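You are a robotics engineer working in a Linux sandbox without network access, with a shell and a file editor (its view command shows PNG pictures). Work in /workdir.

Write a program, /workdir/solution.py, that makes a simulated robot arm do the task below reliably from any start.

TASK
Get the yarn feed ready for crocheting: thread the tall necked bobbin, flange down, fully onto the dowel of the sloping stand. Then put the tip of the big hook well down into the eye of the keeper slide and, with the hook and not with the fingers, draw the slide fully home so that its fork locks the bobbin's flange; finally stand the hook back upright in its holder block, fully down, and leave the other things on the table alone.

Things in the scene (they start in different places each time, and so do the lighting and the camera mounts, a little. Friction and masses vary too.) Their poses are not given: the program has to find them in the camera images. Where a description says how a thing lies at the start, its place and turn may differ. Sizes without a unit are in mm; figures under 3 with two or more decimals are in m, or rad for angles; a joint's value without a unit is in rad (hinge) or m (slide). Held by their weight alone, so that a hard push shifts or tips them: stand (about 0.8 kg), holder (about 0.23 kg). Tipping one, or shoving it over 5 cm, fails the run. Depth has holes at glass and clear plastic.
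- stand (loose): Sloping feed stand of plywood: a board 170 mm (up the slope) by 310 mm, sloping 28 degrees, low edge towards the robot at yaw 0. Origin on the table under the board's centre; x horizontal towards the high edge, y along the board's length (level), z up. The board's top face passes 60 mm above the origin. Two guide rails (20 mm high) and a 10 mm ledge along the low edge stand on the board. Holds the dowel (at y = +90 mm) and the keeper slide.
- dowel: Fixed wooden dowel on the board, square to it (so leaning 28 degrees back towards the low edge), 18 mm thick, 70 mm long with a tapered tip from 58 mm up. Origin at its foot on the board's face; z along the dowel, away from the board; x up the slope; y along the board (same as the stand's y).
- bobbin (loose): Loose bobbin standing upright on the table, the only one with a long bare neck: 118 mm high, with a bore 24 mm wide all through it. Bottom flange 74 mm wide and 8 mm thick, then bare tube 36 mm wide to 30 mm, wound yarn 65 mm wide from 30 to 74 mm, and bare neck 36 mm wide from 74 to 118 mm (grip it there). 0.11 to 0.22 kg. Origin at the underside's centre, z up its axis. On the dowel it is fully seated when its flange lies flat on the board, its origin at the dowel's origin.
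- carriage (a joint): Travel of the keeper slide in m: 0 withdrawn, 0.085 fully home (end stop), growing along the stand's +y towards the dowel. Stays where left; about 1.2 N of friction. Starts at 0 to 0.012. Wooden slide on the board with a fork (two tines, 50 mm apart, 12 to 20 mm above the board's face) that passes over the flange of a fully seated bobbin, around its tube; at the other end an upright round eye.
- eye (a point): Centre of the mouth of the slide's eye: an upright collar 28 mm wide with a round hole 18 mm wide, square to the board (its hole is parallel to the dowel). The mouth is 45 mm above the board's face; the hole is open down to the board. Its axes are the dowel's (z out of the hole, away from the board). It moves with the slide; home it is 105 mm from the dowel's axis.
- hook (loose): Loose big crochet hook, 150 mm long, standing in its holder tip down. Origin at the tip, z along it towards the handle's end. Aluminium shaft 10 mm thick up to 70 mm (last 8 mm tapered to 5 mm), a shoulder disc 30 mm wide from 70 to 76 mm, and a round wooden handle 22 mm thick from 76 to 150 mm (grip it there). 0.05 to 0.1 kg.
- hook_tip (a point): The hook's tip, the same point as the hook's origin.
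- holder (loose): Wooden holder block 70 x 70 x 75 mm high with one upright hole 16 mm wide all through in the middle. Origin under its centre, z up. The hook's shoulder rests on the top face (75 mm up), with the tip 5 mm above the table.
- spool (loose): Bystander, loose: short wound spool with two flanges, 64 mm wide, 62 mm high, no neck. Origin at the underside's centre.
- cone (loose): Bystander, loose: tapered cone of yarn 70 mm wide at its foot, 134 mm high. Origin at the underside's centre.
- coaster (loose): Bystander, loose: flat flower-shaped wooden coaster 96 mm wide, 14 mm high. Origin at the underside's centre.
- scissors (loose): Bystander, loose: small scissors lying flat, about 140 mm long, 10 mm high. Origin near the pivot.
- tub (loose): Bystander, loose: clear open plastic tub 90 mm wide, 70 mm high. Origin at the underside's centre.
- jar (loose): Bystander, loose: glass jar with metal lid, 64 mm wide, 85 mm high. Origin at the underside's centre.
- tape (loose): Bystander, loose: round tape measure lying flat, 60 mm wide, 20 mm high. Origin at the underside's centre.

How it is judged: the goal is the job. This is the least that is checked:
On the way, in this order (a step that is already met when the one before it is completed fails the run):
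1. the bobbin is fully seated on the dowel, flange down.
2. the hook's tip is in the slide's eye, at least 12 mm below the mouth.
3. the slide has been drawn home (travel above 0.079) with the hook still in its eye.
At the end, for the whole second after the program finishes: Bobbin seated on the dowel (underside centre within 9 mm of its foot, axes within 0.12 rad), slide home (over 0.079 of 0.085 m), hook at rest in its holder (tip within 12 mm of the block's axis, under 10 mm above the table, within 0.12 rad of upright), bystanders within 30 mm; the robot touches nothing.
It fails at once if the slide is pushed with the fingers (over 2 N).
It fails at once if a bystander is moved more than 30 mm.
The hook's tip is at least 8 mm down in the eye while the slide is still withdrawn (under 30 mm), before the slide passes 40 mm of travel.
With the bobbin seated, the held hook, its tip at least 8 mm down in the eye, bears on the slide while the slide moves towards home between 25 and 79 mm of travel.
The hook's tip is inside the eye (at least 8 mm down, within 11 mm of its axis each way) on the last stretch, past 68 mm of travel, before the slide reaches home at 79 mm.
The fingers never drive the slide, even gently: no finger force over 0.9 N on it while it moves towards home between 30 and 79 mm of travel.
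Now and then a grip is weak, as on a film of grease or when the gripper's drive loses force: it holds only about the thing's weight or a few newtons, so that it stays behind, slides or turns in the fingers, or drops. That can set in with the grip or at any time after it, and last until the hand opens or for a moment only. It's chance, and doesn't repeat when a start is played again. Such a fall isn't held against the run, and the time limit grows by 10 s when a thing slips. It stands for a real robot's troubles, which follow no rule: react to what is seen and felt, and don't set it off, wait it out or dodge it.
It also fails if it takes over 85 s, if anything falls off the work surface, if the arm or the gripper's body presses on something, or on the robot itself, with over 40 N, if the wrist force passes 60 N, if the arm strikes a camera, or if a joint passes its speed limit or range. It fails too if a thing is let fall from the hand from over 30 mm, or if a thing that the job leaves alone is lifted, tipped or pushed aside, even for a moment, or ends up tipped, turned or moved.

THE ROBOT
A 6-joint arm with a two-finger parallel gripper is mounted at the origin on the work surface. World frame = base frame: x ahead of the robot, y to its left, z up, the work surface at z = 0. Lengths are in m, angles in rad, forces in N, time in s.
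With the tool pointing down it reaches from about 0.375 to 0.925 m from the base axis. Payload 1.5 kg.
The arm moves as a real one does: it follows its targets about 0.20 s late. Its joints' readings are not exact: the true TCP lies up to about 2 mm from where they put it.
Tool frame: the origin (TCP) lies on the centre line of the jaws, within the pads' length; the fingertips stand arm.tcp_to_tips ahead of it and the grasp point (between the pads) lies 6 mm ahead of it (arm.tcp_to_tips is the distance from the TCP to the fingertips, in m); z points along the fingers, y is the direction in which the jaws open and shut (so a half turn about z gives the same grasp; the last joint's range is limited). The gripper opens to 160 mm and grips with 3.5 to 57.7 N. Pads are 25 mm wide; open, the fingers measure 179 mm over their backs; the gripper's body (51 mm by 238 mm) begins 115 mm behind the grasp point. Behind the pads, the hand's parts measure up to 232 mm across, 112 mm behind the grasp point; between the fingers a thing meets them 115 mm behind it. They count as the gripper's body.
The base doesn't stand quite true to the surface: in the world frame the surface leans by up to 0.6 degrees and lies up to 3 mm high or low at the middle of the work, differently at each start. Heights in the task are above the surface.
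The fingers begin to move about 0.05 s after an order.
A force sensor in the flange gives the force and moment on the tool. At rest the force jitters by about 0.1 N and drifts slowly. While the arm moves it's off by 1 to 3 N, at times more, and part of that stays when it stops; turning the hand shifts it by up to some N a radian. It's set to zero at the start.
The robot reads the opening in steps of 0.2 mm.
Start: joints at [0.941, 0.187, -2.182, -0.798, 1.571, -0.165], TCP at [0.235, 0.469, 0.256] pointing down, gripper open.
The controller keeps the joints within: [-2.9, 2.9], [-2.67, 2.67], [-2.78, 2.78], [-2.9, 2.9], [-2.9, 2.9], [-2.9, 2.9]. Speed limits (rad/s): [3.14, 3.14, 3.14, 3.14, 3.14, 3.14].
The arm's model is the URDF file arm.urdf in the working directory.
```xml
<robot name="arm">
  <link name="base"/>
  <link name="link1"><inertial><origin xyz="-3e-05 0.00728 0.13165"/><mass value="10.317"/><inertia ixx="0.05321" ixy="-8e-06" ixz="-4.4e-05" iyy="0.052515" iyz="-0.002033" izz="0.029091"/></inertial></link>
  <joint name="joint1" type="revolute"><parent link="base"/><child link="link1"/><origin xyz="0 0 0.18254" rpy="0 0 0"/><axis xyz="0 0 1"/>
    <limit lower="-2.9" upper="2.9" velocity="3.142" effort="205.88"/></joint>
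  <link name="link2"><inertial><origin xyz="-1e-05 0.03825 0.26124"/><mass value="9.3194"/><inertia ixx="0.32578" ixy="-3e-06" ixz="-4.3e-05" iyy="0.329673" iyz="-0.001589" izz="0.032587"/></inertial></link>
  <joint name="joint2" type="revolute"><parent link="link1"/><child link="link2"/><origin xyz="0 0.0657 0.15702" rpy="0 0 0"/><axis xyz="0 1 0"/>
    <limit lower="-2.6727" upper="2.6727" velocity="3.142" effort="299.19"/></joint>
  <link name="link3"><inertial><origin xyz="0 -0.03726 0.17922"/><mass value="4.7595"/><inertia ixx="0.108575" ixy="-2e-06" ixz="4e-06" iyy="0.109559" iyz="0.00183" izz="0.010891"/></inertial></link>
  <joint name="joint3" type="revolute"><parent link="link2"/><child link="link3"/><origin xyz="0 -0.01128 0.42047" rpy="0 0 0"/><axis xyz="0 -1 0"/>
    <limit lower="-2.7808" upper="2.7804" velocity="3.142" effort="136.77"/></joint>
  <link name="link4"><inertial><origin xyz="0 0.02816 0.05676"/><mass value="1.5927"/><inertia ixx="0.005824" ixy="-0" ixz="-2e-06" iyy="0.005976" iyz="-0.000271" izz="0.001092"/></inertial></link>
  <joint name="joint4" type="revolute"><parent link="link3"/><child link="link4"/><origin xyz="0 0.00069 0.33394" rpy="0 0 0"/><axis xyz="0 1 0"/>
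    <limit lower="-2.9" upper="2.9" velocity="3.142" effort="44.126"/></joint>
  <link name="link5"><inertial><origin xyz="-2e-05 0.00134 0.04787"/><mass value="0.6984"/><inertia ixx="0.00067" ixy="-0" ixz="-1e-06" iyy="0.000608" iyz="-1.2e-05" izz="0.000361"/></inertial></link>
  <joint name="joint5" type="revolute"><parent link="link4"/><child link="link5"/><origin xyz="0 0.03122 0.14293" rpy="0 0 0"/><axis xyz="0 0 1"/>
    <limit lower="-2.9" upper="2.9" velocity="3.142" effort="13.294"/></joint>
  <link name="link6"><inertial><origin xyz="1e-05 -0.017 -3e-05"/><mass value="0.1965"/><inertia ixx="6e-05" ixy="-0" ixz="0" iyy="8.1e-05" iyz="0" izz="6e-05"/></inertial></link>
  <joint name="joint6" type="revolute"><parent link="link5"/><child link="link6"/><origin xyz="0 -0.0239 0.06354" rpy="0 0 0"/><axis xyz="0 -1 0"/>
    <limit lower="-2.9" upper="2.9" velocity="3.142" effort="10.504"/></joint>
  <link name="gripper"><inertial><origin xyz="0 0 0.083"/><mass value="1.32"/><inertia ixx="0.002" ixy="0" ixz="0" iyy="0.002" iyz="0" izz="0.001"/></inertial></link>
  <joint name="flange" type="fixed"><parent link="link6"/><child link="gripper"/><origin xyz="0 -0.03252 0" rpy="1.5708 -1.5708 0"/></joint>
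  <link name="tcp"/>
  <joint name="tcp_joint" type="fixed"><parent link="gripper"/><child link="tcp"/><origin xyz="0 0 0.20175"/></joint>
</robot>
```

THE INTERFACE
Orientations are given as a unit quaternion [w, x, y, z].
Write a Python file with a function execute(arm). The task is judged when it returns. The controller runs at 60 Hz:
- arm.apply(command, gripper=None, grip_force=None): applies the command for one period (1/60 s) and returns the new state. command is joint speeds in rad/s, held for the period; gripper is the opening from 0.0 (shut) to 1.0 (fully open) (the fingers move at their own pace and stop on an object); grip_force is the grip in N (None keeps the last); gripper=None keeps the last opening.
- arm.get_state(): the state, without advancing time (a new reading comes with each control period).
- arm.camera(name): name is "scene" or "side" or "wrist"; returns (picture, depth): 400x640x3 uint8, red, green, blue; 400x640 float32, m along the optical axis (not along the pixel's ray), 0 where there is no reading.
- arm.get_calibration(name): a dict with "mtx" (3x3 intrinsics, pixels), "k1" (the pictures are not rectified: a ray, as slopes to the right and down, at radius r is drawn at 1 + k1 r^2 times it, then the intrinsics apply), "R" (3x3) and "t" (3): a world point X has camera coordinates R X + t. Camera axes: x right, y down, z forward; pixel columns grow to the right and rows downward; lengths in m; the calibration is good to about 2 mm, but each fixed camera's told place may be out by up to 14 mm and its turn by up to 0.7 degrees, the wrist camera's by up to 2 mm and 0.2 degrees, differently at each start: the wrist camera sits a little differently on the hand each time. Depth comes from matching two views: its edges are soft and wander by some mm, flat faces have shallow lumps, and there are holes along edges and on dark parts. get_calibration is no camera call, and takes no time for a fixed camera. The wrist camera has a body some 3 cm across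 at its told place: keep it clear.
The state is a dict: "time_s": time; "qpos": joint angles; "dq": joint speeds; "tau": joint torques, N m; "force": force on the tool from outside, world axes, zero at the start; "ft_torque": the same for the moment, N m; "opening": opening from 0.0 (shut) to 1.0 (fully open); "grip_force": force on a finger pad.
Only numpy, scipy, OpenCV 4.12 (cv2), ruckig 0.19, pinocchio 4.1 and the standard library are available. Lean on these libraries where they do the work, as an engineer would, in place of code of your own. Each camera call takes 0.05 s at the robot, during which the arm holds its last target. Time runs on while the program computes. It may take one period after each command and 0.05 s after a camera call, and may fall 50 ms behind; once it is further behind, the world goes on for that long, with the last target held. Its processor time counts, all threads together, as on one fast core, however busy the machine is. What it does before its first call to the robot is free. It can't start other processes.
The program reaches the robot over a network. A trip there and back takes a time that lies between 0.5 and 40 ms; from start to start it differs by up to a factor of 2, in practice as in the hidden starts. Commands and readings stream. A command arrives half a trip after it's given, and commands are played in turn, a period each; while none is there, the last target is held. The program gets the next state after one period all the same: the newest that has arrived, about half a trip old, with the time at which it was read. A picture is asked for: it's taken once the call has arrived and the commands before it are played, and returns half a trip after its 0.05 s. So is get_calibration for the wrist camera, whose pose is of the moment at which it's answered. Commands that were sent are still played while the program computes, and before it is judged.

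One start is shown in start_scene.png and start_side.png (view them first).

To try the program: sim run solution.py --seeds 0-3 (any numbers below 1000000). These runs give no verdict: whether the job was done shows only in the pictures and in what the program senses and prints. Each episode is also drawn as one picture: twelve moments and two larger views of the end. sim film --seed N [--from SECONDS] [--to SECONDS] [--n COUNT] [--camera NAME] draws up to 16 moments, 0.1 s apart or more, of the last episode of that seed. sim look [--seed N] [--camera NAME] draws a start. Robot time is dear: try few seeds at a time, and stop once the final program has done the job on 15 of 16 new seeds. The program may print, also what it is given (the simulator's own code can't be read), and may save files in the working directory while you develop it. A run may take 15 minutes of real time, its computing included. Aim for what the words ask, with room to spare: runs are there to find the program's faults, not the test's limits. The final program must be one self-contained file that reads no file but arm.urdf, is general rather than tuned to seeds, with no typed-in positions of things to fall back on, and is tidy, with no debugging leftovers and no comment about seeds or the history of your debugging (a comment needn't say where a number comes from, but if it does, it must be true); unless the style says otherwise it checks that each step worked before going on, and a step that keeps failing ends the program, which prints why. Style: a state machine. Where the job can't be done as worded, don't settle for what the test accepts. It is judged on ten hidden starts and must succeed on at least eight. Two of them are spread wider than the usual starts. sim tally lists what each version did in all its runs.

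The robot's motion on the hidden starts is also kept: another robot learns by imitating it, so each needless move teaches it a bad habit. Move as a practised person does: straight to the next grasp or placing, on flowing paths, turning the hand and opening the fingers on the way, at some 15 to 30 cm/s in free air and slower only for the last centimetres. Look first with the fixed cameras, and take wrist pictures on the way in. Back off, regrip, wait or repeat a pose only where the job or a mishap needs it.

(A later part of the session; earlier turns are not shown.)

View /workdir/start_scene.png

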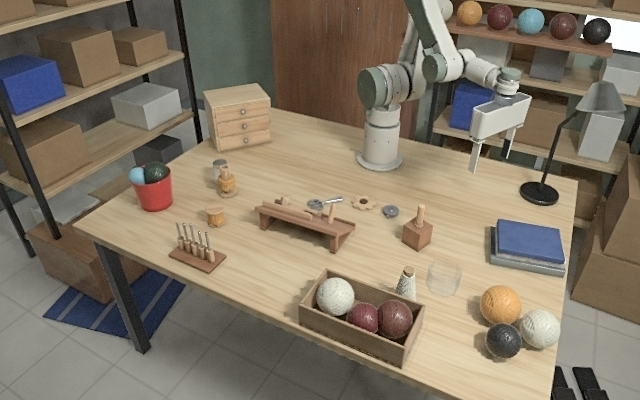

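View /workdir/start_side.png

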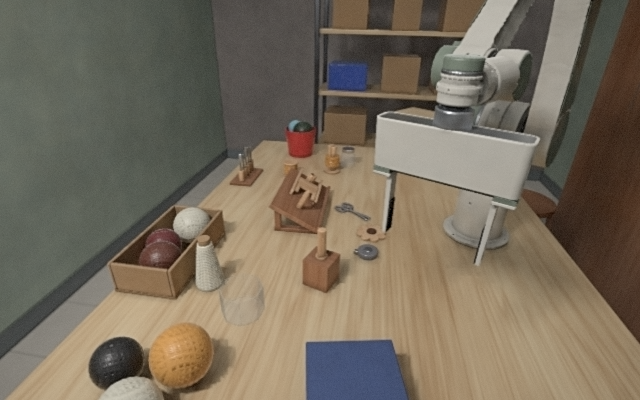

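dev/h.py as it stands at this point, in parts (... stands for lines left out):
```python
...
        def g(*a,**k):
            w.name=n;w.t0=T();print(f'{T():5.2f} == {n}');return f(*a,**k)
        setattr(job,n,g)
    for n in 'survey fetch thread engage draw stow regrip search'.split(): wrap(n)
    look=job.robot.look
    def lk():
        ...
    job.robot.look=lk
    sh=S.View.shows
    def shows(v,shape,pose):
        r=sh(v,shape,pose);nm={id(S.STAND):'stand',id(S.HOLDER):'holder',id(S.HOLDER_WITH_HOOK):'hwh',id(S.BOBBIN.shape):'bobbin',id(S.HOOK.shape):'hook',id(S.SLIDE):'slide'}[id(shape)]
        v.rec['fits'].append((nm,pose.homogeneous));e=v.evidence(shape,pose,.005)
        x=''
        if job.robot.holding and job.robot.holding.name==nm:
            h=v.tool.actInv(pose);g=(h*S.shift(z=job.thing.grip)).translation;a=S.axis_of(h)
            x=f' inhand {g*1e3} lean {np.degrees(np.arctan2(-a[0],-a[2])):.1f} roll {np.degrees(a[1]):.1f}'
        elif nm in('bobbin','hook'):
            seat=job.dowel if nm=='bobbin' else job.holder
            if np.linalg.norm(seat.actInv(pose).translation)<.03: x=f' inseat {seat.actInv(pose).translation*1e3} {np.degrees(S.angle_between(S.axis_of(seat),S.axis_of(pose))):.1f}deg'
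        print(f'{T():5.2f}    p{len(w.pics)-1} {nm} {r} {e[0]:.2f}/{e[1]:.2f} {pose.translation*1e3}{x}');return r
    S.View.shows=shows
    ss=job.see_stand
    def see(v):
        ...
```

```bash
cd /workdir; python3 - <<'E'
s=open('solution.py').read()
def rep(a,b):
    global s
    assert s.count(a)==1,(a,s.count(a))
    s=s.replace(a,b)
rep('''from collections import Counter, deque
from dataclasses import dataclass
''','''import time
from collections import Counter, deque
from dataclasses import dataclass
from itertools import product
from typing import Callable
''')
rep('from scipy.spatial.distance','from scipy.spatial import cKDTree\nfrom scipy.spatial.distance')
a=s.index('@dataclass(frozen=True)\nclass Thing');b=s.index('def slide_pose')
s=s[:a]+'''@dataclass(frozen=True)
class Thing:
    """A thing to be carried."""
    name: str
    shape: Shape
    grip: float  # where on its axis it is gripped
    width: float  # how thick it is there
    barrel: tuple  # radius, and middle on the axis, of its largest round face


BOBBIN = Thing("bobbin", Shape(tubes=[(12, 37, 0, 8), (12, 18.4, 0, 118), (12, 32.5, 30, 74)]),
               grip=0.097, width=0.036, barrel=(0.0325, 0.052))
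HOOK = Thing("hook", Shape(tubes=[(SOLID, 3.5, 0, 8), (SOLID, 5, 6, 70), (SOLID, 15, 70, 76), (SOLID, 11, 76, 150)]),
             grip=0.115, width=0.022, barrel=(0.011, 0.113))


'''+s[b:]
rep('''-160)], samples=0)
''','''-160)], samples=0)


def hand_corners(opening):
    """The points of the hand that lead when it comes down, in the tool's frame."""
    tips = product((-0.0125, 0.0125), np.array([-1, 1]) * (opening / 2 + 0.005), (0.017, 0.0))
    body = product((-0.027, 0.027), np.linspace(-0.12, 0.12, 7), (-0.105,))
    return np.array([*tips, *body, (0.097, -0.01, -0.16)])
''')
rep('''    def likeness(''','''    def match(self, shape, pose):
        """How well a wrist picture agrees with the shape at pose, for comparing poses."""
        seen, through = self.evidence(shape, pose, 0.005)
        return seen - 2 * through

    def likeness(''')
rep("return seen > 0.15 and through < 0.6 * seen","return seen > 0.2 and through < 0.35 * seen")
rep('''    return found


# ------''','''    return found


def barrel_guesses(view, points, thing):
    """Poses, in any attitude, at which the thing's largest round face would account for some of the points."""
    radius, middle = thing.barrel
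    for blob in blobs(points, 0.008, 25):
        blob = at_most(blob, 1500)
        normals = view.normals(blob)
        centres = blob - radius * normals
        votes = cKDTree(centres).query_ball_point(centres, 0.3 * radius + 0.001, return_length=True)
        for _ in range(min(2 + len(blob) // 400, 4)):
            if votes.max() < 5:
                break
            offsets = centres - centres[votes.argmax()]
            distance = np.linalg.norm(offsets, axis=1)
            votes[distance < 0.03] = 0
            on_axis = distance < 0.015
            for _ in range(2):
                axis = np.linalg.eigh(normals[on_axis].T @ normals[on_axis])[1][:, 0]
                on_axis = (distance < 0.07) & (np.linalg.norm(np.cross(offsets, axis), axis=1) < 0.2 * radius + 0.004)
            for sign in (1, -1):
                yield frame(centres[on_axis].mean(0), sign * axis) * shift(z=-middle)


# ------''')
# robot
rep('''CRUISE = 0.28
''','''CRUISE = 0.28
GRIP_FORCE = 35.0
''')
rep('''        self.jaws, self.squeeze, self.holding = FULL_OPENING, None, None
''','''        self.pad_forces = deque([0.0] * 4, 4)
        self.jaws = FULL_OPENING
        self.holding = None  # the thing in the fingers
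        self.wary = False  # whether a loss of gripping force interrupts the move
        self.deadline = 0.0  # processor time by which the next command is due
''')
rep('''notice if the thing in the hand is lost."""''','''notice if the grip fails."""''')
a=s.index('        self.state = self.arm.apply');b=s.index('    def move(self')
s=s[:a]+'''        self.state = self.arm.apply(speeds, self.jaws / FULL_OPENING, GRIP_FORCE)
        self.deadline = time.process_time() + 0.009
        self.forces.append(np.array(self.state["force"]))
        self.pad_forces.append(self.state["grip_force"])
        if self.holding and self.opening < self.holding.width - 0.008:
            thing, self.holding = self.holding, None
            raise Failed(f"the {thing.name} slipped out of the fingers", "search")
        if self.holding and self.wary and self.grip_is_slack():
            raise Failed(f"the grip on the {self.holding.name} lost its force", "regrip")

    def grip_is_slack(self):
        return max(self.pad_forces) < 0.4 * GRIP_FORCE

    def keep_up(self):
        """Give the next command if it is due; called between pieces of a long computation."""
        if time.process_time() > self.deadline:
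            self.tick()

'''+s[b:]
a=s.index('    def press(');b=s.index('    def let_go')
s=s[:a]+'''    def press(self, direction, stages, limit):
        """Move along direction in stages of (distance, speed); stop and return True on meeting limit newtons."""
        rest = self.force(12)
        stages = deque(stage for stage in stages if stage[0] > 0)
        overlap, trailing = np.inf, 0.22
        while trailing > 0:
            if stages and self.time_left() < overlap:
                distance, speed = stages.popleft()
                self.move_by(distance * direction, speed)
                overlap = 0.2
            elif not self.strokes:
                trailing -= PERIOD
            self.tick()
            if (rest - self.force()) @ direction > limit:
                self.freeze()
                return True
        return False

    def grip(self, thing):
        """Close on the thing; return whether the fingers stopped on something of its width."""
        self.jaws = 0.0
        openings = deque(maxlen=4)
        for _ in range(60):
            self.tick()
            openings.append(self.opening)
            if len(openings) == 4 and np.ptp(openings) < 0.0005 and self.opening < thing.width + 0.012:
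                break
        if abs(self.opening - thing.width) < 0.006:
            self.holding, self.wary = thing, True
        return self.holding is not None

'''+s[b:]
rep('''        hand = hand_shape(self.opening)
        self.tick()
        view = View(self.lens, depth, tool * self.mount, 2, self.tick)
''','''        self.deadline = time.process_time() + 0.035
        view = View(self.lens, depth, tool * self.mount, 2, self.keep_up)
''')
rep('''        self.tick()
        view.drop(hand, tool, 0.004)''','''        view.drop(hand_shape(before["opening"] * FULL_OPENING), tool, 0.004)''')
s=s[:s.index('# ---------------------------------------------------------------- the job')]
s+='''# ---------------------------------------------------------------- the job

JAW_ROOM = 0.030  # the jaws open this much wider than the thing
HEADROOM = 0.022  # over obstacles
GLASS_HEIGHT = 0.085  # things up to this height may be missing from the depth
OVERRUN = 0.035  # a lift goes on for this much while the flight sets in
ATTEMPTS = 5


@dataclass(frozen=True)
class Seat:
    """A place into which a thing is lowered along the z axis of pose()."""
    name: str
    pose: Callable
    mouth: float  # height at which the thing enters
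    rest: float  # its height when fully down
    see: Callable  # updates pose() from a view and returns whether the view shows the seat

    def offsets(self, pose):
        """How far a thing at pose is off the seat's axis, how high it is, and by what angle it leans."""
        relative = self.pose().actInv(pose)
        x, y, z = relative.translation
        return np.hypot(x, y), z, angle_between(axis_of(relative), Z)

    def guides(self, pose):
        aside, height, lean = self.offsets(pose)
        return aside < 0.012 and height < (self.mouth or 0.1) and lean < 0.35

    def holds(self, pose):
        aside, height, lean = self.offsets(pose)
        return aside < 0.008 and height < self.rest + 0.0035 and lean < 0.09


class Skyline:
    """The heights of the obstacles, widened by 3 cm, as a map."""
    CELL, CORNER, SIZE = 0.01, np.array([-0.2, -1.1]), (140, 220)

    def __init__(self, points):
        heights = np.full(self.SIZE, GLASS_HEIGHT)
        np.maximum.at(heights, self.cells(points), points[:, 2])
        self.heights = cv2.dilate(heights, cv2.getStructuringElement(cv2.MORPH_ELLIPSE, (7, 7))) + HEADROOM

    def cells(self, points):
        return tuple(((points[:, :2] - self.CORNER) / self.CELL).astype(int).clip(0, np.subtract(self.SIZE, 1)).T)

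    def lack(self, points):
        """How far the points have to rise to clear the obstacles."""
        return (self.heights[self.cells(points)] - points[:, 2]).max()


def grasp_of(thing, lean, shallow):
    """The thing's pose in the tool's frame.

    Its axis leans by lean from the fingers towards the camera, and passes shallow below the grasp point.
    """
    return shift(z=GRASP_POINT) * turn(X, np.pi) * turn(Y, -lean) * shift(x=-shallow, z=-thing.grip)


def is_lying(pose):
    return axis_of(pose)[2] < 0.7


def way_out(pose):
    """The direction from which a thing at pose is approached and in which it is lifted."""
    return Z if is_lying(pose) else axis_of(pose)


class Job:
    """The state machine.  Each state is a method that returns the name of the next one, or raises Failed.

    survey - fetch (bobbin) - thread - fetch (hook) - engage - draw - stow - finish;
    a weak grip leads to regrip and a lost thing to search, and both lead back to fetch.
    """

    def __init__(self, arm):
        self.arm = arm
        self.robot = Robot(arm)
        self.state = "survey"
        self.thing = BOBBIN  # the thing being handled
        self.in_hand = None  # its pose in the tool's frame while it is held
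        self.slipped = False  # whether it has moved in the fingers since it was gripped
        self.poses = {}  # of the things that are not held
        self.dowel = self.holder = self.bobbin_place = None
        self.travel = 0.006
        self.locked = False
        self.clutter = None  # points on everything else that stands on the table
        self.rough = {"stand", "bobbin", "hook"}  # seen by the fixed cameras only
        self.on_dowel = Seat("dowel", lambda: self.dowel, DOWEL_LENGTH, 0, self.see_stand)
        self.in_eye = Seat("eye", lambda: slide_pose(self.dowel, self.travel), EYE_HEIGHT, 0, self.see_stand)
        self.in_holder = Seat("holder", lambda: self.holder, HOLDER_HEIGHT, HOOK_REST, self.see_holder)
        self.on_table = Seat("table", lambda: self.bobbin_place, 0, 0, lambda view: True)

    def run(self):
        failures = Counter()
        while self.state != "done":
            try:
                self.state = getattr(self, self.state)()
            except Failed as failure:
                failures[self.state, self.thing] += 1
                self.robot.wary = False
                self.robot.brake()
                if failure.state is None or failures[self.state, self.thing] >= ATTEMPTS:
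                    print(f"Giving up in state '{self.state}': {failure}.")
                    self.robot.holding = None
                    self.robot.settle()
                    return
                print(f"In state '{self.state}': {failure}; going on with '{failure.state}'.")
                self.state = failure.state
        print("Done: the bobbin is seated and locked, and the hook is back in its holder.")

    # ------------------------------------------------------------ states

    def survey(self):
        """Find the stand, the holder and the bobbin with the fixed cameras."""
        views = self.fixed_views()
        self.dowel = find_stand(views)
        if self.dowel is None:
            raise Failed("the stand is not to be seen", "survey")
        for view in views:
            view.drop(STAND, self.dowel, 0.028)
            view.drop(SLIDE, self.in_eye.pose(), 0.04)
        found = []
        for shape, short in ((HOLDER_WITH_HOOK, 0.045), (BOBBIN_OUTLINE, 0.02)):
            candidates = []
            for view in views:
                candidates += find_upright(view, shape, short)
                score, pose = max(candidates, key=lambda candidate: candidate[0], default=(0, None))
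                if score > 2.0:
                    break
            if score < 1.3:
                raise Failed("the holder or the bobbin is not to be seen", "survey")
            found.append(pose)
            for view in views:
                view.drop(shape, pose, 0.04)
        self.holder, self.bobbin_place = found
        self.poses = {BOBBIN: self.bobbin_place, HOOK: self.holder * shift(z=HOOK_REST)}
        points = at_most(np.vstack([in_reach(view.points, 0.025, 0.45) for view in views]), 6000)
        links = self.robot.links()
        own = cdist(points, np.linspace(links[:-1], links[1:], 6).reshape(-1, 3)).min(1) < 0.15
        self.clutter = points[~(own & (points[:, 2] > 0.19))]
        return "fetch"

    def fetch(self):
        """Go to the thing, grip it and lift it clear."""
        robot, thing = self.robot, self.thing
        self.reach_for_thing()
        if not robot.grip(thing):
            robot.let_go(thing.width + JAW_ROOM)
            raise Failed(f"the fingers missed the {thing.name}", "search")
        place = self.poses.pop(thing)
        held = robot.pose.actInv(place * shift(z=thing.grip))
        between_jaws = X + Z
        self.in_hand = frame(held.translation * between_jaws, axis_of(held) * between_jaws) * shift(z=-thing.grip)
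        self.slipped = False
        seat = self.seat_of(place)
        if seat is self.in_eye and not self.locked:
            robot.move(self.tool_over(seat, EYE_HEIGHT - HOOK_DEPTH), 0.08)
            robot.run(leaving=0.1)
            return "draw"
        start = robot.pose.translation
        self.withdraw(way_out(place), max(seat.mouth - seat.rest if seat else 0, 0.03))
        while robot.strokes and np.linalg.norm(robot.pose.translation - start) < 0.016:
            robot.tick()
        self.check_grip(robot.look())
        if self.slipped:
            raise Failed(f"the {thing.name} slid in the fingers", "regrip")
        return self.carrying_state()

    def thread(self):
        """Slide the bobbin down the dowel and let go."""
        self.aim(self.on_dowel)
        return self.put_down(self.on_dowel)

    def engage(self):
        """Put the hook's tip well down into the slide's eye."""
        self.aim(self.in_eye)
        aside, height, _ = self.lower(self.in_eye, EYE_HEIGHT - HOOK_DEPTH)
        if aside > 0.01 or height > EYE_HEIGHT - 0.02:
            self.back_out(self.in_eye)
            raise Failed("the hook's tip did not go down into the eye", "engage")
        if self.slipped:
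            raise Failed("the hook slid in the fingers", "regrip")
        return "draw"

    def draw(self):
        """Draw the slide against its end stop with the hook, and see that it is home."""
        robot = self.robot
        robot.wary = True
        along = axis_of(self.dowel, 1)
        way = EYE_HOME + EYE_PLAY - self.dowel.actInv(tool_pose(robot.goal) * self.in_hand).translation[1]
        robot.press(along, [(way - 0.005, 0.1), (min(way, 0.005) + 0.003, 0.025)], 5.0)
        view = robot.look()
        robot.move_by(-0.004 * along)
        self.check_grip(view)
        if not self.see_stand(view) or not self.locked:
            again = "draw" if self.in_eye.guides(robot.pose * self.in_hand) else "engage"
            raise Failed(f"the slide is at {1000 * self.travel:.0f} mm", "regrip" if self.slipped else again)
        if self.slipped:
            raise Failed("the hook slid in the fingers", "regrip")
        self.withdraw(axis_of(self.dowel), HOOK_DEPTH + 0.008)
        return "stow"

    def stow(self):
        """Stand the hook in its holder and let go."""
        self.aim(self.in_holder)
        return self.put_down(self.in_holder)

    def finish(self):
        """Come to rest with the fingers clear of the hook."""
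        top = (self.poses[HOOK] * shift(z=HOOK.shape.high[2])).translation
        self.robot.move_by(max(top[2] + 0.03 - self.robot.goal[2], 0) * Z, 0.15)
        self.robot.settle()
        return "done"

    def regrip(self):
        """After a weak grip: set the thing down where it stands safely, to take it afresh."""
        view = self.robot.look()
        self.check_grip(view)
        self.see_stand(view)
        seat = self.seat_of(tool_pose(self.robot.goal) * self.in_hand) or self.seat_of(view.tool * self.in_hand)
        if seat is None:
            if not self.slipped and not self.robot.grip_is_slack():
                self.robot.wary = True
                return self.carrying_state()
            seat = self.on_table if self.thing is BOBBIN else self.in_holder
            self.aim(seat)
        return self.put_down(seat)

    def search(self):
        """Find the lost thing with the wrist camera: from here, then from higher up, nearest places first."""
        robot, thing = self.robot, self.thing
        self.poses.pop(thing, None)
        robot.jaws = thing.width + JAW_ROOM
        here = robot.pose.translation
        robot.wait(0.4)
        lookouts = [radius * np.array([np.cos(bearing), np.sin(bearing), 0])
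                    for radius, bearing in product((0.48, 0.72), (-0.75, -0.25, 0.25, 0.75))]
        lookouts.sort(key=lambda place: np.linalg.norm(place - here * FLAT))
        lookouts.insert(0, unit(here * FLAT) * np.clip(np.hypot(here[0], here[1]) + 0.03, 0.45, 0.75))
        while not self.spot():
            if not lookouts:
                raise Failed(f"the {thing.name} is nowhere to be seen")
            place = lookouts.pop(0)
            self.cross(frame(place + 0.27 * Z, -Z, place), Z, 0)
            robot.run()
        return self.next_step()

    def carrying_state(self):
        return "thread" if self.thing is BOBBIN else "stow" if self.locked else "engage"

    def next_step(self):
        """The state to go on with, now that the hand is empty and the thing has been seen."""
        if self.thing is BOBBIN and self.on_dowel.holds(self.poses[BOBBIN]):
            self.thing = HOOK
        elif self.thing is HOOK and self.locked and self.in_holder.holds(self.poses[HOOK]):
            return "finish"
        return "fetch"

    # ------------------------------------------------------------ looking

    def fixed_views(self):
        views = []
        for name in ("scene", "side"):
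            calibration = self.arm.get_calibration(name)
            views.append(View(Lens(calibration), self.arm.camera(name)[1], told_pose(calibration), 1))
            views[-1].level()
        return views

    def see_stand(self, view):
        """Update the dowel's pose and the slide's travel; return whether the view shows the stand."""
        dowel, points = self.dowel, within(view.points, (self.dowel * shift(y=-0.09)).translation, 0.24)
        for thing, pose in self.poses.items():
            points = points[~thing.shape.near(pose, points, 0.006)]
        if "stand" in self.rough:
            dowel = view.fit(STAND_OUTLINE, view.ground * dowel, ON_TABLE, ROUGH, points,
                             pivot=DOWEL_ON_STAND.inverse())
            dowel = view.fit(STAND, dowel, FREE, CLOSER + CLOSER, points)
        travel = max(np.linspace(0, FULL_TRAVEL, 12), key=lambda guess: view.match(SLIDE, slide_pose(dowel, guess)))
        slide = view.fit(SLIDE, slide_pose(dowel, travel), ALONG, CLOSER, points[to_local(dowel, points)[:, 2] > 0.006])
        dowel = view.fit(STAND, dowel, FREE, CLOSER[1:] + FINE, points[~SLIDE.near(slide, points, 0.003)], 1500)
        if not view.shows(STAND, dowel):
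            return False
        self.dowel = dowel
        self.rough.discard("stand")
        slide = view.fit(SLIDE, slide_pose(dowel, travel_of(dowel, slide)), ALONG, FINE,
                         points[to_local(dowel, points)[:, 2] > 0.014])
        if view.shows(SLIDE, slide):
            self.travel = travel_of(dowel, slide)
            self.locked |= self.travel > FULL_TRAVEL - 0.0025
        return True

    def see_holder(self, view):
        """Update the holder's pose; return whether the view shows it."""
        for gates in (CLOSER + FINE, ROUGH + CLOSER + FINE):
            holder = view.fit(HOLDER, self.holder, STANDING, gates, count=1500)
            if view.shows(HOLDER, holder):
                self.holder = holder
                return True
        return False

    def locate(self, view):
        """Update the pose of the thing, which is not held; return whether the view shows it."""
        thing = self.thing
        if thing.name in self.rough:
            pose = self.first_sight(view)
        else:
            pose = self.best_fit(view, self.swung(self.poses[thing], 0))
        if pose is None:
            return False
        self.poses[thing] = pose
        self.rough.discard(thing.name)
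        return True

    def first_sight(self, view):
        """The pose of the thing where it stands at the start, or None; also fixes its place or its holder."""
        thing, guess = self.thing, self.poses[self.thing].translation
        outline = BOBBIN_OUTLINE if thing is BOBBIN else HOLDER_WITH_HOOK
        points = within(view.points, guess, 0.1)
        level = to_local(view.ground, points)
        head = within(level[abs(level[:, 2] - outline.high[2] + 0.004) < 0.011], guess, 0.06)
        if len(head) < 10:
            return None
        centre = np.median(head, 0) * FLAT
        base = view.ground * shift(*centre)
        if thing is BOBBIN:
            pose = view.fit(thing.shape, base, UPRIGHT, CLOSER + FINE, points)
            if not view.shows(thing.shape, pose):
                return None
            self.bobbin_place = pose
            return pose
        top = within(level[abs(level[:, 2] - HOLDER_HEIGHT) < 0.004], centre, 0.055)
        yaw = np.radians(cv2.minAreaRect(top[:, :2].astype(np.float32))[2]) if len(top) else 0
        holder = view.fit(outline, base * turn(Z, yaw), STANDING, CLOSER + FINE, points, 1500)
        if not view.shows(outline, holder):
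            return None
        self.holder = holder
        return view.fit(thing.shape, holder * shift(z=HOOK_REST), SIDEWAYS, FINE,
                        points[level[:, 2] > HOLDER_HEIGHT + 0.008])

    def spot(self):
        """Look for the thing in any attitude, until it lies still; return whether it is in view."""
        thing, last = self.thing, None
        for _ in range(12):
            view = self.robot.look()
            self.see_stand(view)
            if "hook" not in self.rough:
                self.see_holder(view)
            points = in_reach(self.loose_points(view), -0.01)
            guesses = [seat.pose() * shift(z=seat.rest) for seat in self.seats()]
            guesses += [frame(top - thing.shape.high[2] * Z) for top in peaks(points)
                        if abs(top[2] - thing.shape.high[2]) < 0.012]
            pose = self.best_fit(view, [*guesses, *barrel_guesses(view, points, thing)], enough=1.0)
            if pose is None or view.match(thing.shape, pose) < 0.22:
                return False
            if self.seat_of(pose) or (last is not None and np.linalg.norm(pose.translation - last) < 0.003):
                break
            last = pose.translation
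            self.robot.wait(0.25)
        self.poses[thing] = pose
        self.rough.discard(thing.name)
        beside = within(points[~thing.shape.near(pose, points, 0.012)], pose.translation, 0.2)
        far = np.linalg.norm((self.clutter - pose.translation) * FLAT, axis=1) > 0.12
        self.clutter = np.vstack([self.clutter[far], at_most(beside, 2000)])
        return True

    def check_grip(self, view):
        """Measure where the thing is in the hand, note a slip, and return the angle by which it has turned."""
        thing = self.thing
        expected = view.tool * self.in_hand
        pose = self.best_fit(view, self.swung(expected, thing.grip, axis_of(view.tool, 1)))
        if pose is None:
            self.slipped = True
            return 0.0
        self.in_hand = view.tool.actInv(pose)
        view.drop(thing.shape, pose, 0.006)
        turned = angle_between(axis_of(expected), axis_of(pose))
        self.slipped |= turned > 0.07 or abs(expected.actInv(pose).translation[2]) > 0.004
        return turned

    @staticmethod
    def swung(pose, pivot, across=None):
        """The pose, then poses to which the thing may have slid, or swung about a point on its axis."""
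        yield pose
        pose = frame((pose * shift(z=pivot)).translation, axis_of(pose), Z if across is None else np.cross(across, axis_of(pose)))
        angles = (0, 10, -10) if across is None else (0, 14, -14, 28, -28, 45, -45, 65, -65, 90, -90)
        for angle, slide in product(np.radians(angles), (0, -0.014, 0.014, -0.028)):
            yield pose * turn(Y, angle) * shift(z=slide - pivot)

    def best_fit(self, view, guesses, enough=0.45):
        """The thing's pose that agrees best with the view, fitted from guesses until one matches well; or None."""
        shape, points = self.thing.shape, self.loose_points(view)
        best, best_match = None, 0.0
        for guess in guesses:
            pose = view.fit(shape, guess, AXIAL, (0.02,) + CLOSER + FINE, points, 500)
            match = view.match(shape, pose)
            if match > best_match and view.shows(shape, pose):
                best, best_match = pose, match
            if best_match > enough:
                break
        return best

    def loose_points(self, view):
        """The view's points that are not on the fixtures."""
        points = view.points
        for shape, pose in self.fixtures():
            points = points[~shape.near(pose, points, 0.003)]
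        return points

    # ------------------------------------------------------------ planning

    def fixtures(self):
        """Shapes and poses of the stand, the slide, the holder and the thing that is not being handled."""
        return ([(STAND, self.dowel), (SLIDE, self.in_eye.pose()), (HOLDER, self.holder)]
                + [(thing.shape, pose) for thing, pose in self.poses.items() if thing is not self.thing])

    def seats(self):
        return (self.on_dowel, self.on_table) if self.thing is BOBBIN else (self.in_holder, self.in_eye)

    def seat_of(self, pose):
        return next((seat for seat in self.seats() if seat.guides(pose)), None)

    def is_free(self, tool, opening):
        """Whether the hand, with the jaws this far open, keeps off the table and off everything else."""
        corners = to_world(tool, hand_corners(opening))
        return not (to_local(self.bobbin_place, corners)[:, 2].min() < 0.003
                    or any(shape.near(pose, corners, 0.003).any() for shape, pose in self.fixtures())
                    or hand_shape(opening).near(tool, self.obstacles(), 0.004).any())

    def obstacles(self):
        return np.vstack([self.clutter] + [to_world(pose, shape.skin) for shape, pose in self.fixtures()])

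    def tool_for(self, pose, grasp, height, opening, twists=(0,)):
        """The handiest tool pose with the thing, held as grasp, at pose, and how awkward it is; or None.

        The thing may be spun about its axis, and the hand twisted about the vertical; the pose has
        to be free, and within reach there and height further out.
        """
        ahead = unit(pose.translation * FLAT) + X if axis_of(pose)[2] > 0.97 else Z
        unspun = (frame(pose.translation, axis_of(pose), ahead)
                  * frame(0 * Z, Z, np.cross(Z, grasp.rotation[1])).inverse())
        for spin, twist in product(np.radians([0, 15, -15, 30, -30, 50, -50, 70, -70, 90, -90]), twists):
            tool = unspun * turn(Z, spin) * grasp.inverse()
            tool.rotation = turn(Z, twist).rotation @ tool.rotation
            self.robot.keep_up()
            if (self.is_free(tool, opening) and self.robot.reaches(tool)
                    and self.robot.reaches(shift(*height * way_out(pose)) * tool)):
                return tool, abs(spin) + abs(twist)
        return None

    def choose_grasp(self):
        """The tool's pose and the jaws' opening for a grasp that also serves the placings to come."""
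        thing, pose = self.thing, self.poses[self.thing]
        placings = [(self.dowel, 0.12)] if thing is BOBBIN else [(self.holder, 0.11)]
        if thing is HOOK and not self.locked:
            placings += [(self.in_eye.pose(), 0.09), (slide_pose(self.dowel, FULL_TRAVEL), 0.09)]
        if is_lying(pose):
            leans, shallows, twists, opening = (50, 58, 42, 68, 78, 88), (0, 0.004, 0.008), (0, 0.3, -0.3), 0.018
        else:
            leans, shallows, twists, opening = (25, 32, 18, 39, 10, 46), (0,), (0,), JAW_ROOM
        best, least = None, np.inf
        for lean in np.radians(leans):
            later = [self.tool_for(place, grasp_of(thing, lean, 0), height, thing.width) for place, height in placings]
            for shallow in shallows if all(later) else ():
                now = self.tool_for(pose, grasp_of(thing, lean, shallow), 0.1, thing.width + opening, twists)
                if now and (cost := 3 * now[1] + sum(step[1] for step in later) / 3) < least:
                    best, least = now[0], cost
            if least < 0.05:
                break
        if best is None:
            raise Failed(f"the {thing.name} cannot be gripped where it is")
        return best, thing.width + opening

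    def tool_over(self, seat, height):
        """The tool's pose that has the held thing at this height on the seat's axis, spun as it is now."""
        spun = axis_of(tool_pose(self.robot.goal) * self.in_hand, 0)
        pose = seat.pose() * shift(z=height)
        return frame(pose.translation, axis_of(pose), spun) * self.in_hand.inverse()

    def skyline(self):
        loose = [to_world(pose, thing.shape.skin) for thing, pose in self.poses.items()]
        return Skyline(np.vstack([self.obstacles(), *loose]))

    def outline(self):
        """Points on the hand and on the thing in it, in the tool's frame."""
        points = hand_corners(self.thing.width + (0 if self.robot.holding else JAW_ROOM))
        if self.robot.holding:
            points = np.vstack([points, to_world(self.in_hand, self.thing.shape.skin[:150])])
        return points

    def lack(self, tool, towards):
        """How far the tool has to rise to clear what lies on the first few centimetres towards a place."""
        skyline, points = self.skyline(), to_world(tool, self.outline())
        step = (towards - tool.translation) * FLAT
        step *= min(1, 0.05 / max(np.linalg.norm(step), 1e-6))
        return max(skyline.lack(points + share * step) for share in (0, 0.5, 1))

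    # ------------------------------------------------------------ moves

    def withdraw(self, direction, clear):
        """Start out along direction: by clear to get free, and on as far as the flight to the next place needs."""
        robot = self.robot
        towards = self.holder if self.locked or not robot.holding else self.dowel
        needed = self.lack(tool_pose(robot.goal), towards.translation) / direction[2]
        robot.move_by(max(clear + OVERRUN, needed) * direction, 0.22)

    def cross(self, tool, way_in, least):
        """Start the flight to a point at least this far out from tool on its way in; return how far out it is."""
        robot = self.robot
        needed = self.lack(tool_pose(robot.goal), tool.translation)
        if needed > HEADROOM:
            robot.move_by(needed * Z, 0.22)
        while np.linalg.norm(robot.goal[:3] - robot.target[:3]) > OVERRUN + 0.012:
            robot.tick()
        hover = least + max(self.lack(shift(*least * way_in) * tool, robot.goal[:3]), 0) / way_in[2]
        start, end = robot.goal, coordinates(shift(*hover * way_in) * tool)
        middle = (start[:3] + end[:3]) * FLAT / 2
        bow = unit(middle) * max(min(np.hypot(*start[:2]), np.hypot(*end[:2]), 0.45) - np.linalg.norm(middle), 0)
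        skyline, outline, arch = self.skyline(), self.outline(), 0.0
        for share in np.linspace(0.12, 0.88, 20):
            swell = 4 * share * (1 - share)
            points = to_world(tool_pose(start + share * (end - start)), outline) + swell * bow
            arch = max(arch, skyline.lack(points) / swell)
        robot.move(tool_pose(end), CRUISE, bow + arch * Z)
        return hover

    def reach_for_thing(self):
        """Bring the open fingers round the thing, looking at it on the way in."""
        robot, thing = self.robot, self.thing
        tool, robot.jaws = self.choose_grasp()
        change = tool_pose(robot.goal).actInv(tool)
        if (abs(change.translation) < (0.04, 0.007, 0.06)).all() and axis_of(change, 1)[1] > 0.98:
            robot.move(tool, 0.15)
            robot.settle()
            return
        grasp, way_in = tool.actInv(self.poses[thing]), way_out(self.poses[thing])
        hover = self.cross(tool, way_in, 0.05)
        robot.run(leaving=0.5)
        if not self.locate(robot.look()):
            robot.settle()
            if not self.locate(robot.look()):
                raise Failed(f"the {thing.name} is not where it was expected", "search")
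        pose = self.poses[thing]
        tool = frame(pose.translation, axis_of(pose), axis_of(tool * grasp, 0)) * grasp.inverse()
        robot.move(shift(*hover * way_in) * tool)
        robot.run(leaving=0.36)
        careful = 0.025 if is_lying(pose) else 0.0
        if robot.press(-way_in, [(hover - careful, 0.18), (careful, 0.04)], 10.0):
            if np.linalg.norm(robot.pose.translation - tool.translation) > 0.004:
                robot.move_by(0.05 * way_in, 0.15)
                robot.run()
                raise Failed(f"the hand met something on its way to the {thing.name}", "search")

    def aim(self, seat):
        """Carry the thing to just over the seat's mouth, looking at both on the way in."""
        robot, thing = self.robot, self.thing
        placing = self.tool_for(seat.pose(), self.in_hand, seat.mouth + 0.03, thing.width)
        upright = axis_of(seat.pose())[2] > 0.97
        if placing is None:
            raise Failed(f"the {thing.name} cannot be brought to the {seat.name} as it is held",
                         None if upright else "regrip")
        hover = self.cross(placing[0], axis_of(seat.pose()), seat.mouth + 0.035)
        robot.wary = not upright
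        if "stand" in self.rough and seat is self.on_dowel:
            robot.run(leaving=0.6)
            view = robot.look()
            self.check_grip(view)
            seat.see(view)
            robot.move(self.tool_over(seat, hover))
        robot.run(leaving=0.3)
        robot.move(self.tool_over(seat, seat.mouth + 0.02), 0.14)
        robot.run(leaving=0.2)
        for turns in range(3):
            view = robot.look()
            turned = self.check_grip(view) > 0.06
            if not seat.see(view):
                raise Failed(f"the {seat.name} is not to be seen", self.state)
            if not turned:
                break
            if not upright and (turns or not robot.reaches(self.tool_over(seat, seat.rest))):
                raise Failed(f"the {thing.name} turns in the fingers", "regrip")
            robot.move(self.tool_over(seat, seat.mouth + 0.025), 0.12)
            robot.settle()
        robot.move(self.tool_over(seat, seat.mouth + 0.008), 0.1)
        robot.run(leaving=0.2)

    def lower(self, seat, height):
        """Lower the thing to a height on the seat's axis, stopping on contact; return its offsets, as seen."""
        robot = self.robot
        robot.wary = False
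        start = seat.offsets(tool_pose(robot.goal) * self.in_hand)[1]
        landing = min(height + 0.007, start) if height < seat.rest else height
        entered = np.clip(seat.mouth - 0.012, landing, max(start, landing))
        robot.press(-axis_of(seat.pose()), [(start - entered, 0.045), (entered - landing, 0.1), (landing - height, 0.02)], 4.5)
        view = robot.look()
        self.check_grip(view)
        return seat.offsets(view.tool * self.in_hand)

    def back_out(self, seat):
        height = seat.offsets(tool_pose(self.robot.goal) * self.in_hand)[1]
        self.robot.move_by(max(seat.mouth + 0.03 - height, 0.01) * axis_of(seat.pose()), 0.15)
        self.robot.run()

    def put_down(self, seat):
        """Lower the thing fully, let go, and see how it stands; return the next state."""
        robot, thing = self.robot, self.thing
        for _ in range(2):
            aside, height, lean = self.lower(seat, seat.rest - 0.0015)
            if aside > 0.012 or height < seat.rest + 0.006 or height > seat.mouth - 0.01 > 0:
                break
        if aside > (0.012 if seat.mouth else 0.03) or height > seat.rest + 0.012 or lean > 0.3:
            self.back_out(seat)
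            raise Failed(f"the {thing.name} did not go down at the {seat.name}", self.state)
        self.poses[thing] = robot.pose * self.in_hand
        robot.let_go(thing.width + JAW_ROOM)
        if seat is self.on_dowel or (seat is self.in_holder and self.locked):
            self.withdraw(axis_of(seat.pose()), thing.shape.high[2] - thing.grip + 0.015)
        robot.wait(0.3 if seat is self.in_eye else 0.1)
        if not self.locate(robot.look()):
            raise Failed(f"the {thing.name} did not stay at the {seat.name}", "search")
        return self.next_step()


def execute(arm):
    Job(arm).run()
'''
rep('FREE, AXIAL, ON_TABLE, UPRIGHT, SIDEWAYS = range(6), range(5), (0, 1, 5), (0, 1, 2), (0, 1)\n','''# What a fit may change, as parts of a twist (x, y, z, and turns about them).
FREE, AXIAL, STANDING, ON_TABLE = range(6), range(5), (0, 1, 2, 5), (0, 1, 5)
UPRIGHT, SIDEWAYS, ALONG = (0, 1, 2), (0, 1), (1,)
# Gates of a fit's steps.
''')
rep('''def hand_shape(''','''def travel_of(dowel, slide):
    return dowel.actInv(slide).translation[1] + FULL_TRAVEL - EYE_HOME


def hand_shape(''')
open('solution.py','w').write(s)
h=open('dev/h.py').read()
h=h.replace("stow regrip","stow finish regrip")
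h=h.replace('''r=sh(v,shape,pose);nm=''','''r=sh(v,shape,pose)
        return r if shape in(S.HOOK.shape,S.BOBBIN.shape,S.SLIDE) else note(v,shape,pose,r)
    bf=job.best_fit
    def best(v,g,*a,**k):
        p=bf(v,g,*a,**k)
        if p is None: print(f'{T():5.2f}    p{len(w.pics)-1} no fit')
        else: note(v,job.thing.shape,p,True)
        return p
    job.best_fit=best
    def note(v,shape,pose,r):
        nm=''')
h=h.replace("{pose.translation*1e3}{x}","{pose.translation*1e3}{x or ' ax'+str(S.axis_of(pose)*10)}")
open('dev/h.py','w').write(h)
E
python3 dev/t5.py 2>&1 | tail -3; dev/go.sh 8-11
```

```text
    roll, pitch, yaw = pin.rpy.matrixToRpy(pose.rotation @ DOWN)
                                           ^^^^^^^^^^^^^
AttributeError: 'float' object has no attribute 'rotation'
seed 8: ran (22.44 s, 0.23 s of it while the program computed)
  peaks (forces smoothed over 0.04 s; joint_speed as a share of its limit): {'wrist_N': 6.96, 'joint_speed': 0.33}
  printed:
     0.00 == survey
     0.00 == fetch
     2.35    press False axial 3.0 lateral 4.0 short -1.7
     3.10    p3 bobbin True 0.61/0.01 [454.6 362.6  18.3] inhand [0.8 0.3 6.6] lean 24.4 roll -0.1
     3.10 == thread
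     4.29    p4 bobbin True 0.60/0.02 [487.8 183.5 131.8] inhand [0.7 0.2 6.4] lean 24.2 roll 0.1
     4.38    p4 stand True 0.62/0.03 [553.6  51.2  59.8] ax[-4.5 -0.7  8.9]
     4.88    p5 bobbin True 0.60/0.02 [505.8  58.4 152.6] inhand [0.8 0.4 6.4] lean 24.2 roll -0.1
     4.88    p5 stand True 0.60/0.06 [553.3  50.5  59.1] ax[-4.6 -0.7  8.9]
     6.84    press True axial 5.5 lateral 2.2 short -0.8
     6.84    p6 bobbin True 0.61/0.01 [554.3  50.7  58.7] inhand [0.7 0.3 6.5] lean 24.1 roll 0.0
     7.15    p7 bobbin True 0.61/0.03 [551.   49.7  56.8] inseat [-3.1 -0.4 -0.9] 0.5deg
     7.15 == fetch
     9.12    p8 hwh True 0.79/0.06 [ 482.3 -431.     0.6] ax[ 0.1  0.  10. ]
    10.30    press False axial 2.6 lateral 3.0 short -1.9
    11.05    p9 hook True 0.74/0.05 [ 480.7 -431.    23.6] inhand [0.9 0.1 6.5] lean 25.2 roll -0.6
    11.05 == engage
    12.57    p10 hook True 0.78/0.08 [ 541.  -153.2  131.6] inhand [0.8 0.5 6.3] lean 25.0 roll -0.2
    12.57    p10 stand True 0.63/0.04 [554.7  52.1  60.1] ax[-4.6 -0.7  8.9]
    14.01    press False axial 1.6 lateral 1.9 short -0.6
    14.01    p11 hook True 0.77/0.07 [ 573.8 -129.    71.4] inhand [0.9 0.2 6.4] lean 25.0 roll -0.3
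    14.01 == draw
    15.56    press False axial 4.1 lateral 2.4 short -1.3
    15.56    p12 hook True 0.74/0.10 [562.6 -45.4  71.4] inhand [ 0.8 -0.   6.5] lean 25.1 roll 0.6
    15.62    p12 stand True 0.58/0.04 [554.6  52.1  59.2] ax[-4.6 -0.7  8.9]
             travel 85.9
    15.62 == stow
    17.68    p13 hook True 0.76/0.08 [ 486.1 -413.7  108.1] inhand [0.9 0.1 6.5] lean 25.1 roll -0.7
    17.68    p13 holder True 0.84/0.08 [ 482.5 -428.6    0.9] ax[ 0.1  0.  10. ]
    19.65    press False axial 7.0 lateral 2.6 short -1.2
    19.65    p14 hook True 0.72/0.04 [ 483.3 -429.1    5.5] inhand [1.  0.2 6.5] lean 25.1 roll -0.7
    19.95    p15 hook True 0.72/0.05 [ 482.8 -429.8    5.4] inseat [-1.1 -0.6  4.5] 0.5deg
    19.95 == finish
    Done: the bobbin is seated and locked, and the hook is back in its holder.
    KEY 0.239260 21.1
seed 9: ran (25.49 s, 0.24 s of it while the program computed)
  peaks (forces smoothed over 0.04 s; joint_speed as a share of its limit): {'wrist_N': 7.45, 'joint_speed': 0.45}
  printed:
     0.00 == survey
     0.00 == fetch
     4.23    press False axial 2.0 lateral 3.3 short -1.4
     4.98    p3 bobbin True 0.59/0.03 [ 484.4 -248.9   18.3] inhand [-0.7  2.   6.7] lean 24.4 roll 0.1
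     4.98 == thread
     6.16    p4 bobbin True 0.60/0.01 [537.8 -70.4 130.6] inhand [-0.8  1.9  6.8] lean 24.5 roll 0.2
     6.22    p4 stand True 0.58/0.03 [627.   89.4  57.7] ax[-4.6 -0.6  8.9]
     6.74    p5 bobbin True 0.60/0.03 [575.4  63.4 150.2] inhand [-0.7  1.9  6.6] lean 24.3 roll 0.1
     6.74    p5 stand True 0.61/0.06 [625.9  89.8  56.7] ax[-4.6 -0.6  8.9]
     8.64    press True axial 5.6 lateral 1.6 short -1.3
     8.64    p6 bobbin True 0.61/0.02 [626.6  89.8  56.8] inhand [-0.8  1.9  6.7] lean 24.2 roll 0.0
     8.94    p7 bobbin True 0.61/0.03 [623.2  89.   54.7] inseat [-3.3 -0.4 -0.5] 0.3deg
     8.94 == fetch
     9.78    p8 hwh True 0.72/0.08 [544.7 238.4  -3.1] ax[ 0.1  0.  10. ]
    10.97    press False axial 0.5 lateral 3.3 short -2.0
    In state 'fetch': the grip on the hook lost its force; going on with 'regrip'.
    11.50 == regrip
    11.50    p9 hook True 0.73/0.03 [544.  236.    2.7] inhand [-1.4  1.7  6.3] lean 24.9 roll -0.2
    11.50    p9 stand True 0.21/0.01 [627.3  88.8  58. ] ax[-4.6 -0.6  8.9]
             travel 7.2
    12.57    press False axial 0.5 lateral 2.0 short -0.5
    12.57    p10 hook True 0.73/0.03 [543.2 235.9   2.6] inhand [-2.6  1.8  5. ] lean 24.8 roll -0.1
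    12.88    p11 hook True 0.73/0.04 [543.4 235.8   2.7] inseat [-2.9  0.3  5.8] 0.3deg
    12.88 == fetch
    14.09    p12 hook True 0.74/0.05 [541.  233.6  18.5] inhand [-0.2  1.7  6. ] lean 24.9 roll 0.3
    14.09 == engage
    15.99    p13 hook True 0.79/0.06 [615.  -85.2 142.8] inhand [-0.3  1.7  6. ] lean 25.2 roll 0.1
    16.07    p13 stand True 0.63/0.04 [627.2  89.7  56.9] ax[-4.6 -0.6  8.9]
    17.43    press False axial 1.1 lateral 1.9 short -0.6
    17.43    p14 hook True 0.79/0.07 [646.1 -90.9  68.8] inhand [-0.2  1.7  6. ] lean 25.2 roll 0.3
    17.43 == draw
    18.98    press False axial 3.4 lateral 1.9 short -1.9
    18.98    p15 hook True 0.75/0.09 [634.7  -8.2  68.6] inhand [-0.2  1.6  5.9] lean 25.2 roll 1.4
    18.98    p15 stand True 0.59/0.03 [626.8  89.9  56.8] ax[-4.6 -0.6  8.9]
             travel 84.1
    19.05 == stow
    20.97    p16 hook True 0.79/0.06 [547.1 224.9 117.8] inhand [-0.2  1.7  6. ] lean 25.2 roll 0.1
    20.97    p16 holder True 0.90/0.03 [542.3 236.2  -3.1] ax[ 0.1  0.  10. ]
    22.79    press True axial 18.9 lateral 3.3 short -2.3
    22.79    p17 hook True 0.73/0.03 [542.7 235.8   2.6] inhand [-0.3  1.6  6.1] lean 25.0 roll -0.1
    23.09    p18 hook True 0.75/0.02 [544.1 236.7   2.7] inseat [ 1.1 -1.4  5.8] 0.1deg
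    23.09 == finish
    Done: the bobbin is seated and locked, and the hook is back in its holder.
    KEY 0.224901 24.2
seed 10: ran (21.85 s, 0.23 s of it while the program computed)
  peaks (forces smoothed over 0.04 s; joint_speed as a share of its limit): {'wrist_N': 6.87, 'joint_speed': 0.39}
  printed:
     0.00 == survey
     0.00 == fetch
     2.38    press False axial 2.1 lateral 3.9 short -1.9
     3.12    p3 bobbin True 0.60/0.03 [488.  411.4  18.6] inhand [ 0.3 -0.6  5.9] lean 24.4 roll -0.1
     3.12 == thread
     3.99    p4 bobbin True 0.58/0.02 [491.  316.6 126.1] inhand [ 0.2 -0.6  5.9] lean 24.4 roll -0.0
     4.07    p4 stand True 0.61/0.05 [525.6 134.7  60.5] ax[-4.5  0.8  8.9]
     4.58    p5 bobbin True 0.59/0.03 [482.4 165.8 153.1] inhand [ 0.2 -0.6  5.9] lean 24.3 roll 0.1
     4.65    p5 stand True 0.62/0.04 [525.6 137.1  59.3] ax[-4.5  0.7  8.9]
     6.55    press True axial 7.9 lateral 1.8 short -0.8
     6.55    p6 bobbin True 0.60/0.03 [526.3 136.8  58.9] inhand [ 0.1 -0.5  5.9] lean 24.0 roll 0.0
     6.86    p7 bobbin True 0.61/0.03 [523.7 137.2  57.4] inseat [-2.7 -0.2 -0.8] 0.1deg
     6.86 == fetch
     8.46    p8 hwh True 0.81/0.08 [ 482.6 -239.5   -0.9] ax[ 0.1 -0.1 10. ]
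     9.64    press False axial 1.9 lateral 2.4 short -1.8
    10.39    p9 hook True 0.74/0.04 [ 480.2 -238.6   23.4] inhand [-0.5 -0.7  6.2] lean 25.0 roll -0.4
    10.39 == engage
    11.68    p10 hook True 0.77/0.07 [462.  -54.7 130. ] inhand [-0.5 -0.8  6.1] lean 25.0 roll -0.4
    11.68    p10 stand True 0.63/0.04 [527.1 138.   60.8] ax[-4.5  0.7  8.9]
    13.10    press False axial 1.0 lateral 2.4 short -0.5
    13.10    p11 hook True 0.77/0.05 [488.7 -43.4  71.4] inhand [-0.5 -0.5  6.2] lean 25.3 roll -0.3
    13.10 == draw
    14.69    press False axial 4.5 lateral 1.9 short -1.0
    14.69    p12 hook True 0.74/0.10 [505.8  44.6  72.2] inhand [-0.5 -0.6  6.1] lean 25.8 roll 1.4
    14.76    p12 stand True 0.59/0.04 [527.1 137.3  59.9] ax[-4.5  0.8  8.9]
             travel 87.0
    14.76 == stow
    16.57    p13 hook True 0.79/0.08 [ 476.5 -223.   106.1] inhand [-0.6 -0.7  8. ] lean 22.3 roll -0.2
    16.57    p13 holder True 0.91/0.04 [ 481.3 -238.    -0.2] ax[ 0.1 -0.1 10. ]
    17.12    p14 hook True 0.80/0.07 [ 479.9 -238.8   98.8] inhand [-0.6 -0.7  8. ] lean 22.2 roll -0.1
    17.12    p14 holder True 0.82/0.12 [ 481.1 -240.5   -0.2] ax[ 0.1 -0.1 10. ]
    19.07    press True axial 10.6 lateral 2.7 short -1.6
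    19.07    p15 hook True 0.75/0.01 [ 481.9 -242.     4.7] inhand [-0.6 -0.7  8.1] lean 22.2 roll -0.5
    19.38    p16 hook True 0.73/0.03 [ 482.2 -241.6    4.7] inseat [ 1.  -1.   4.9] 0.1deg
    19.38 == finish
    Done: the bobbin is seated and locked, and the hook is back in its holder.
    KEY 0.223622 20.5
seed 11: ran (22.57 s, 0.28 s of it while the program computed)
  peaks (forces smoothed over 0.04 s; joint_speed as a share of its limit): {'wrist_N': 9.41, 'joint_speed': 0.29}
  printed:
     0.00 == survey
     0.00 == fetch
     2.19    press False axial 2.5 lateral 3.5 short -1.5
     2.94    p3 bobbin True 0.61/0.02 [374.3 369.2  11.3] inhand [-1.7  1.6  6.7] lean 24.2 roll 0.1
     2.94 == thread
     4.11    p4 bobbin True 0.59/0.02 [442.  203.9 130.7] inhand [-1.8  1.6  6.7] lean 24.1 roll 0.1
     4.18    p4 stand True 0.57/0.02 [538.5  43.   54.9] ax[-4.5  1.1  8.8]
     4.70    p5 bobbin True 0.60/0.02 [485.7  73.4 146.4] inhand [-1.9  1.7  6.7] lean 24.0 roll 0.0
     4.70    p5 stand True 0.63/0.03 [538.   43.6  53.8] ax[-4.6  1.1  8.8]
     6.55    press True axial 6.9 lateral 1.5 short -1.5
     6.55    p6 bobbin True 0.60/0.03 [538.7  43.1  54.1] inhand [-1.8  1.6  6.8] lean 23.7 roll -0.2
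     6.86    p7 bobbin True 0.61/0.03 [535.4  43.9  52. ] inseat [-3.2 -0.3 -0.4] 0.4deg
     6.86 == fetch
     9.01    p8 hwh True 0.88/0.05 [ 382.6 -442.7   -3.3] ax[ 0.  0. 10.]
    10.20    press False axial 1.4 lateral 3.1 short -1.6
    10.95    p9 hook True 0.74/0.05 [ 379.4 -441.3   19.5] inhand [-0.6  1.7  6.1] lean 25.1 roll 0.4
    10.95 == engage
    12.58    p10 hook True 0.80/0.06 [ 455.8 -150.5  126.3] inhand [-0.5  1.6  6.1] lean 25.2 roll 0.6
    12.58    p10 stand True 0.63/0.05 [539.4  44.4  54.2] ax[-4.6  1.1  8.8]
    14.03    press False axial 1.2 lateral 1.3 short -0.5
    14.03    p11 hook True 0.79/0.07 [ 488.8 -137.5   66.5] inhand [-0.6  1.7  6.1] lean 25.2 roll 0.5
    14.03 == draw
    15.66    press False axial 4.3 lateral 2.5 short -1.0
    15.74    p12 hook True 0.76/0.05 [510.2 -50.6  65.8] inhand [-0.5  1.5  6.2] lean 25.1 roll 0.5
    15.76    p12 stand True 0.60/0.03 [539.7  43.9  54.2] ax[-4.6  1.1  8.8]
             travel 86.2
    15.76 == stow
    17.99    p13 hook True 0.79/0.07 [ 388.2 -426.6  104.2] inhand [-0.4  1.7  6.1] lean 25.1 roll 0.6
    17.99    p13 holder True 0.81/0.16 [ 382.6 -443.7   -2.9] ax[ 0.  0. 10.]
    19.87    press True axial 8.1 lateral 2.0 short -1.8
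    19.87    p14 hook True 0.66/0.03 [ 382.6 -444.5    2.3] inhand [-0.6  1.5  6.2] lean 25.0 roll 0.5
    20.17    p15 hook True 0.66/0.04 [ 383.1 -443.5    2.4] inseat [0.5 0.2 5.3] 0.4deg
    20.17 == finish
    Done: the bobbin is seated and locked, and the hook is back in its holder.
    KEY 0.236828 21.3
seed 8 drawn, picture: /workdir/pics/film_42_8.png
seed 9 drawn, picture: /workdir/pics/film_42_9.png
seed 10 drawn, picture: /workdir/pics/film_42_10.png
seed 11 drawn, picture: /workdir/pics/film_42_11.png
4 run
```

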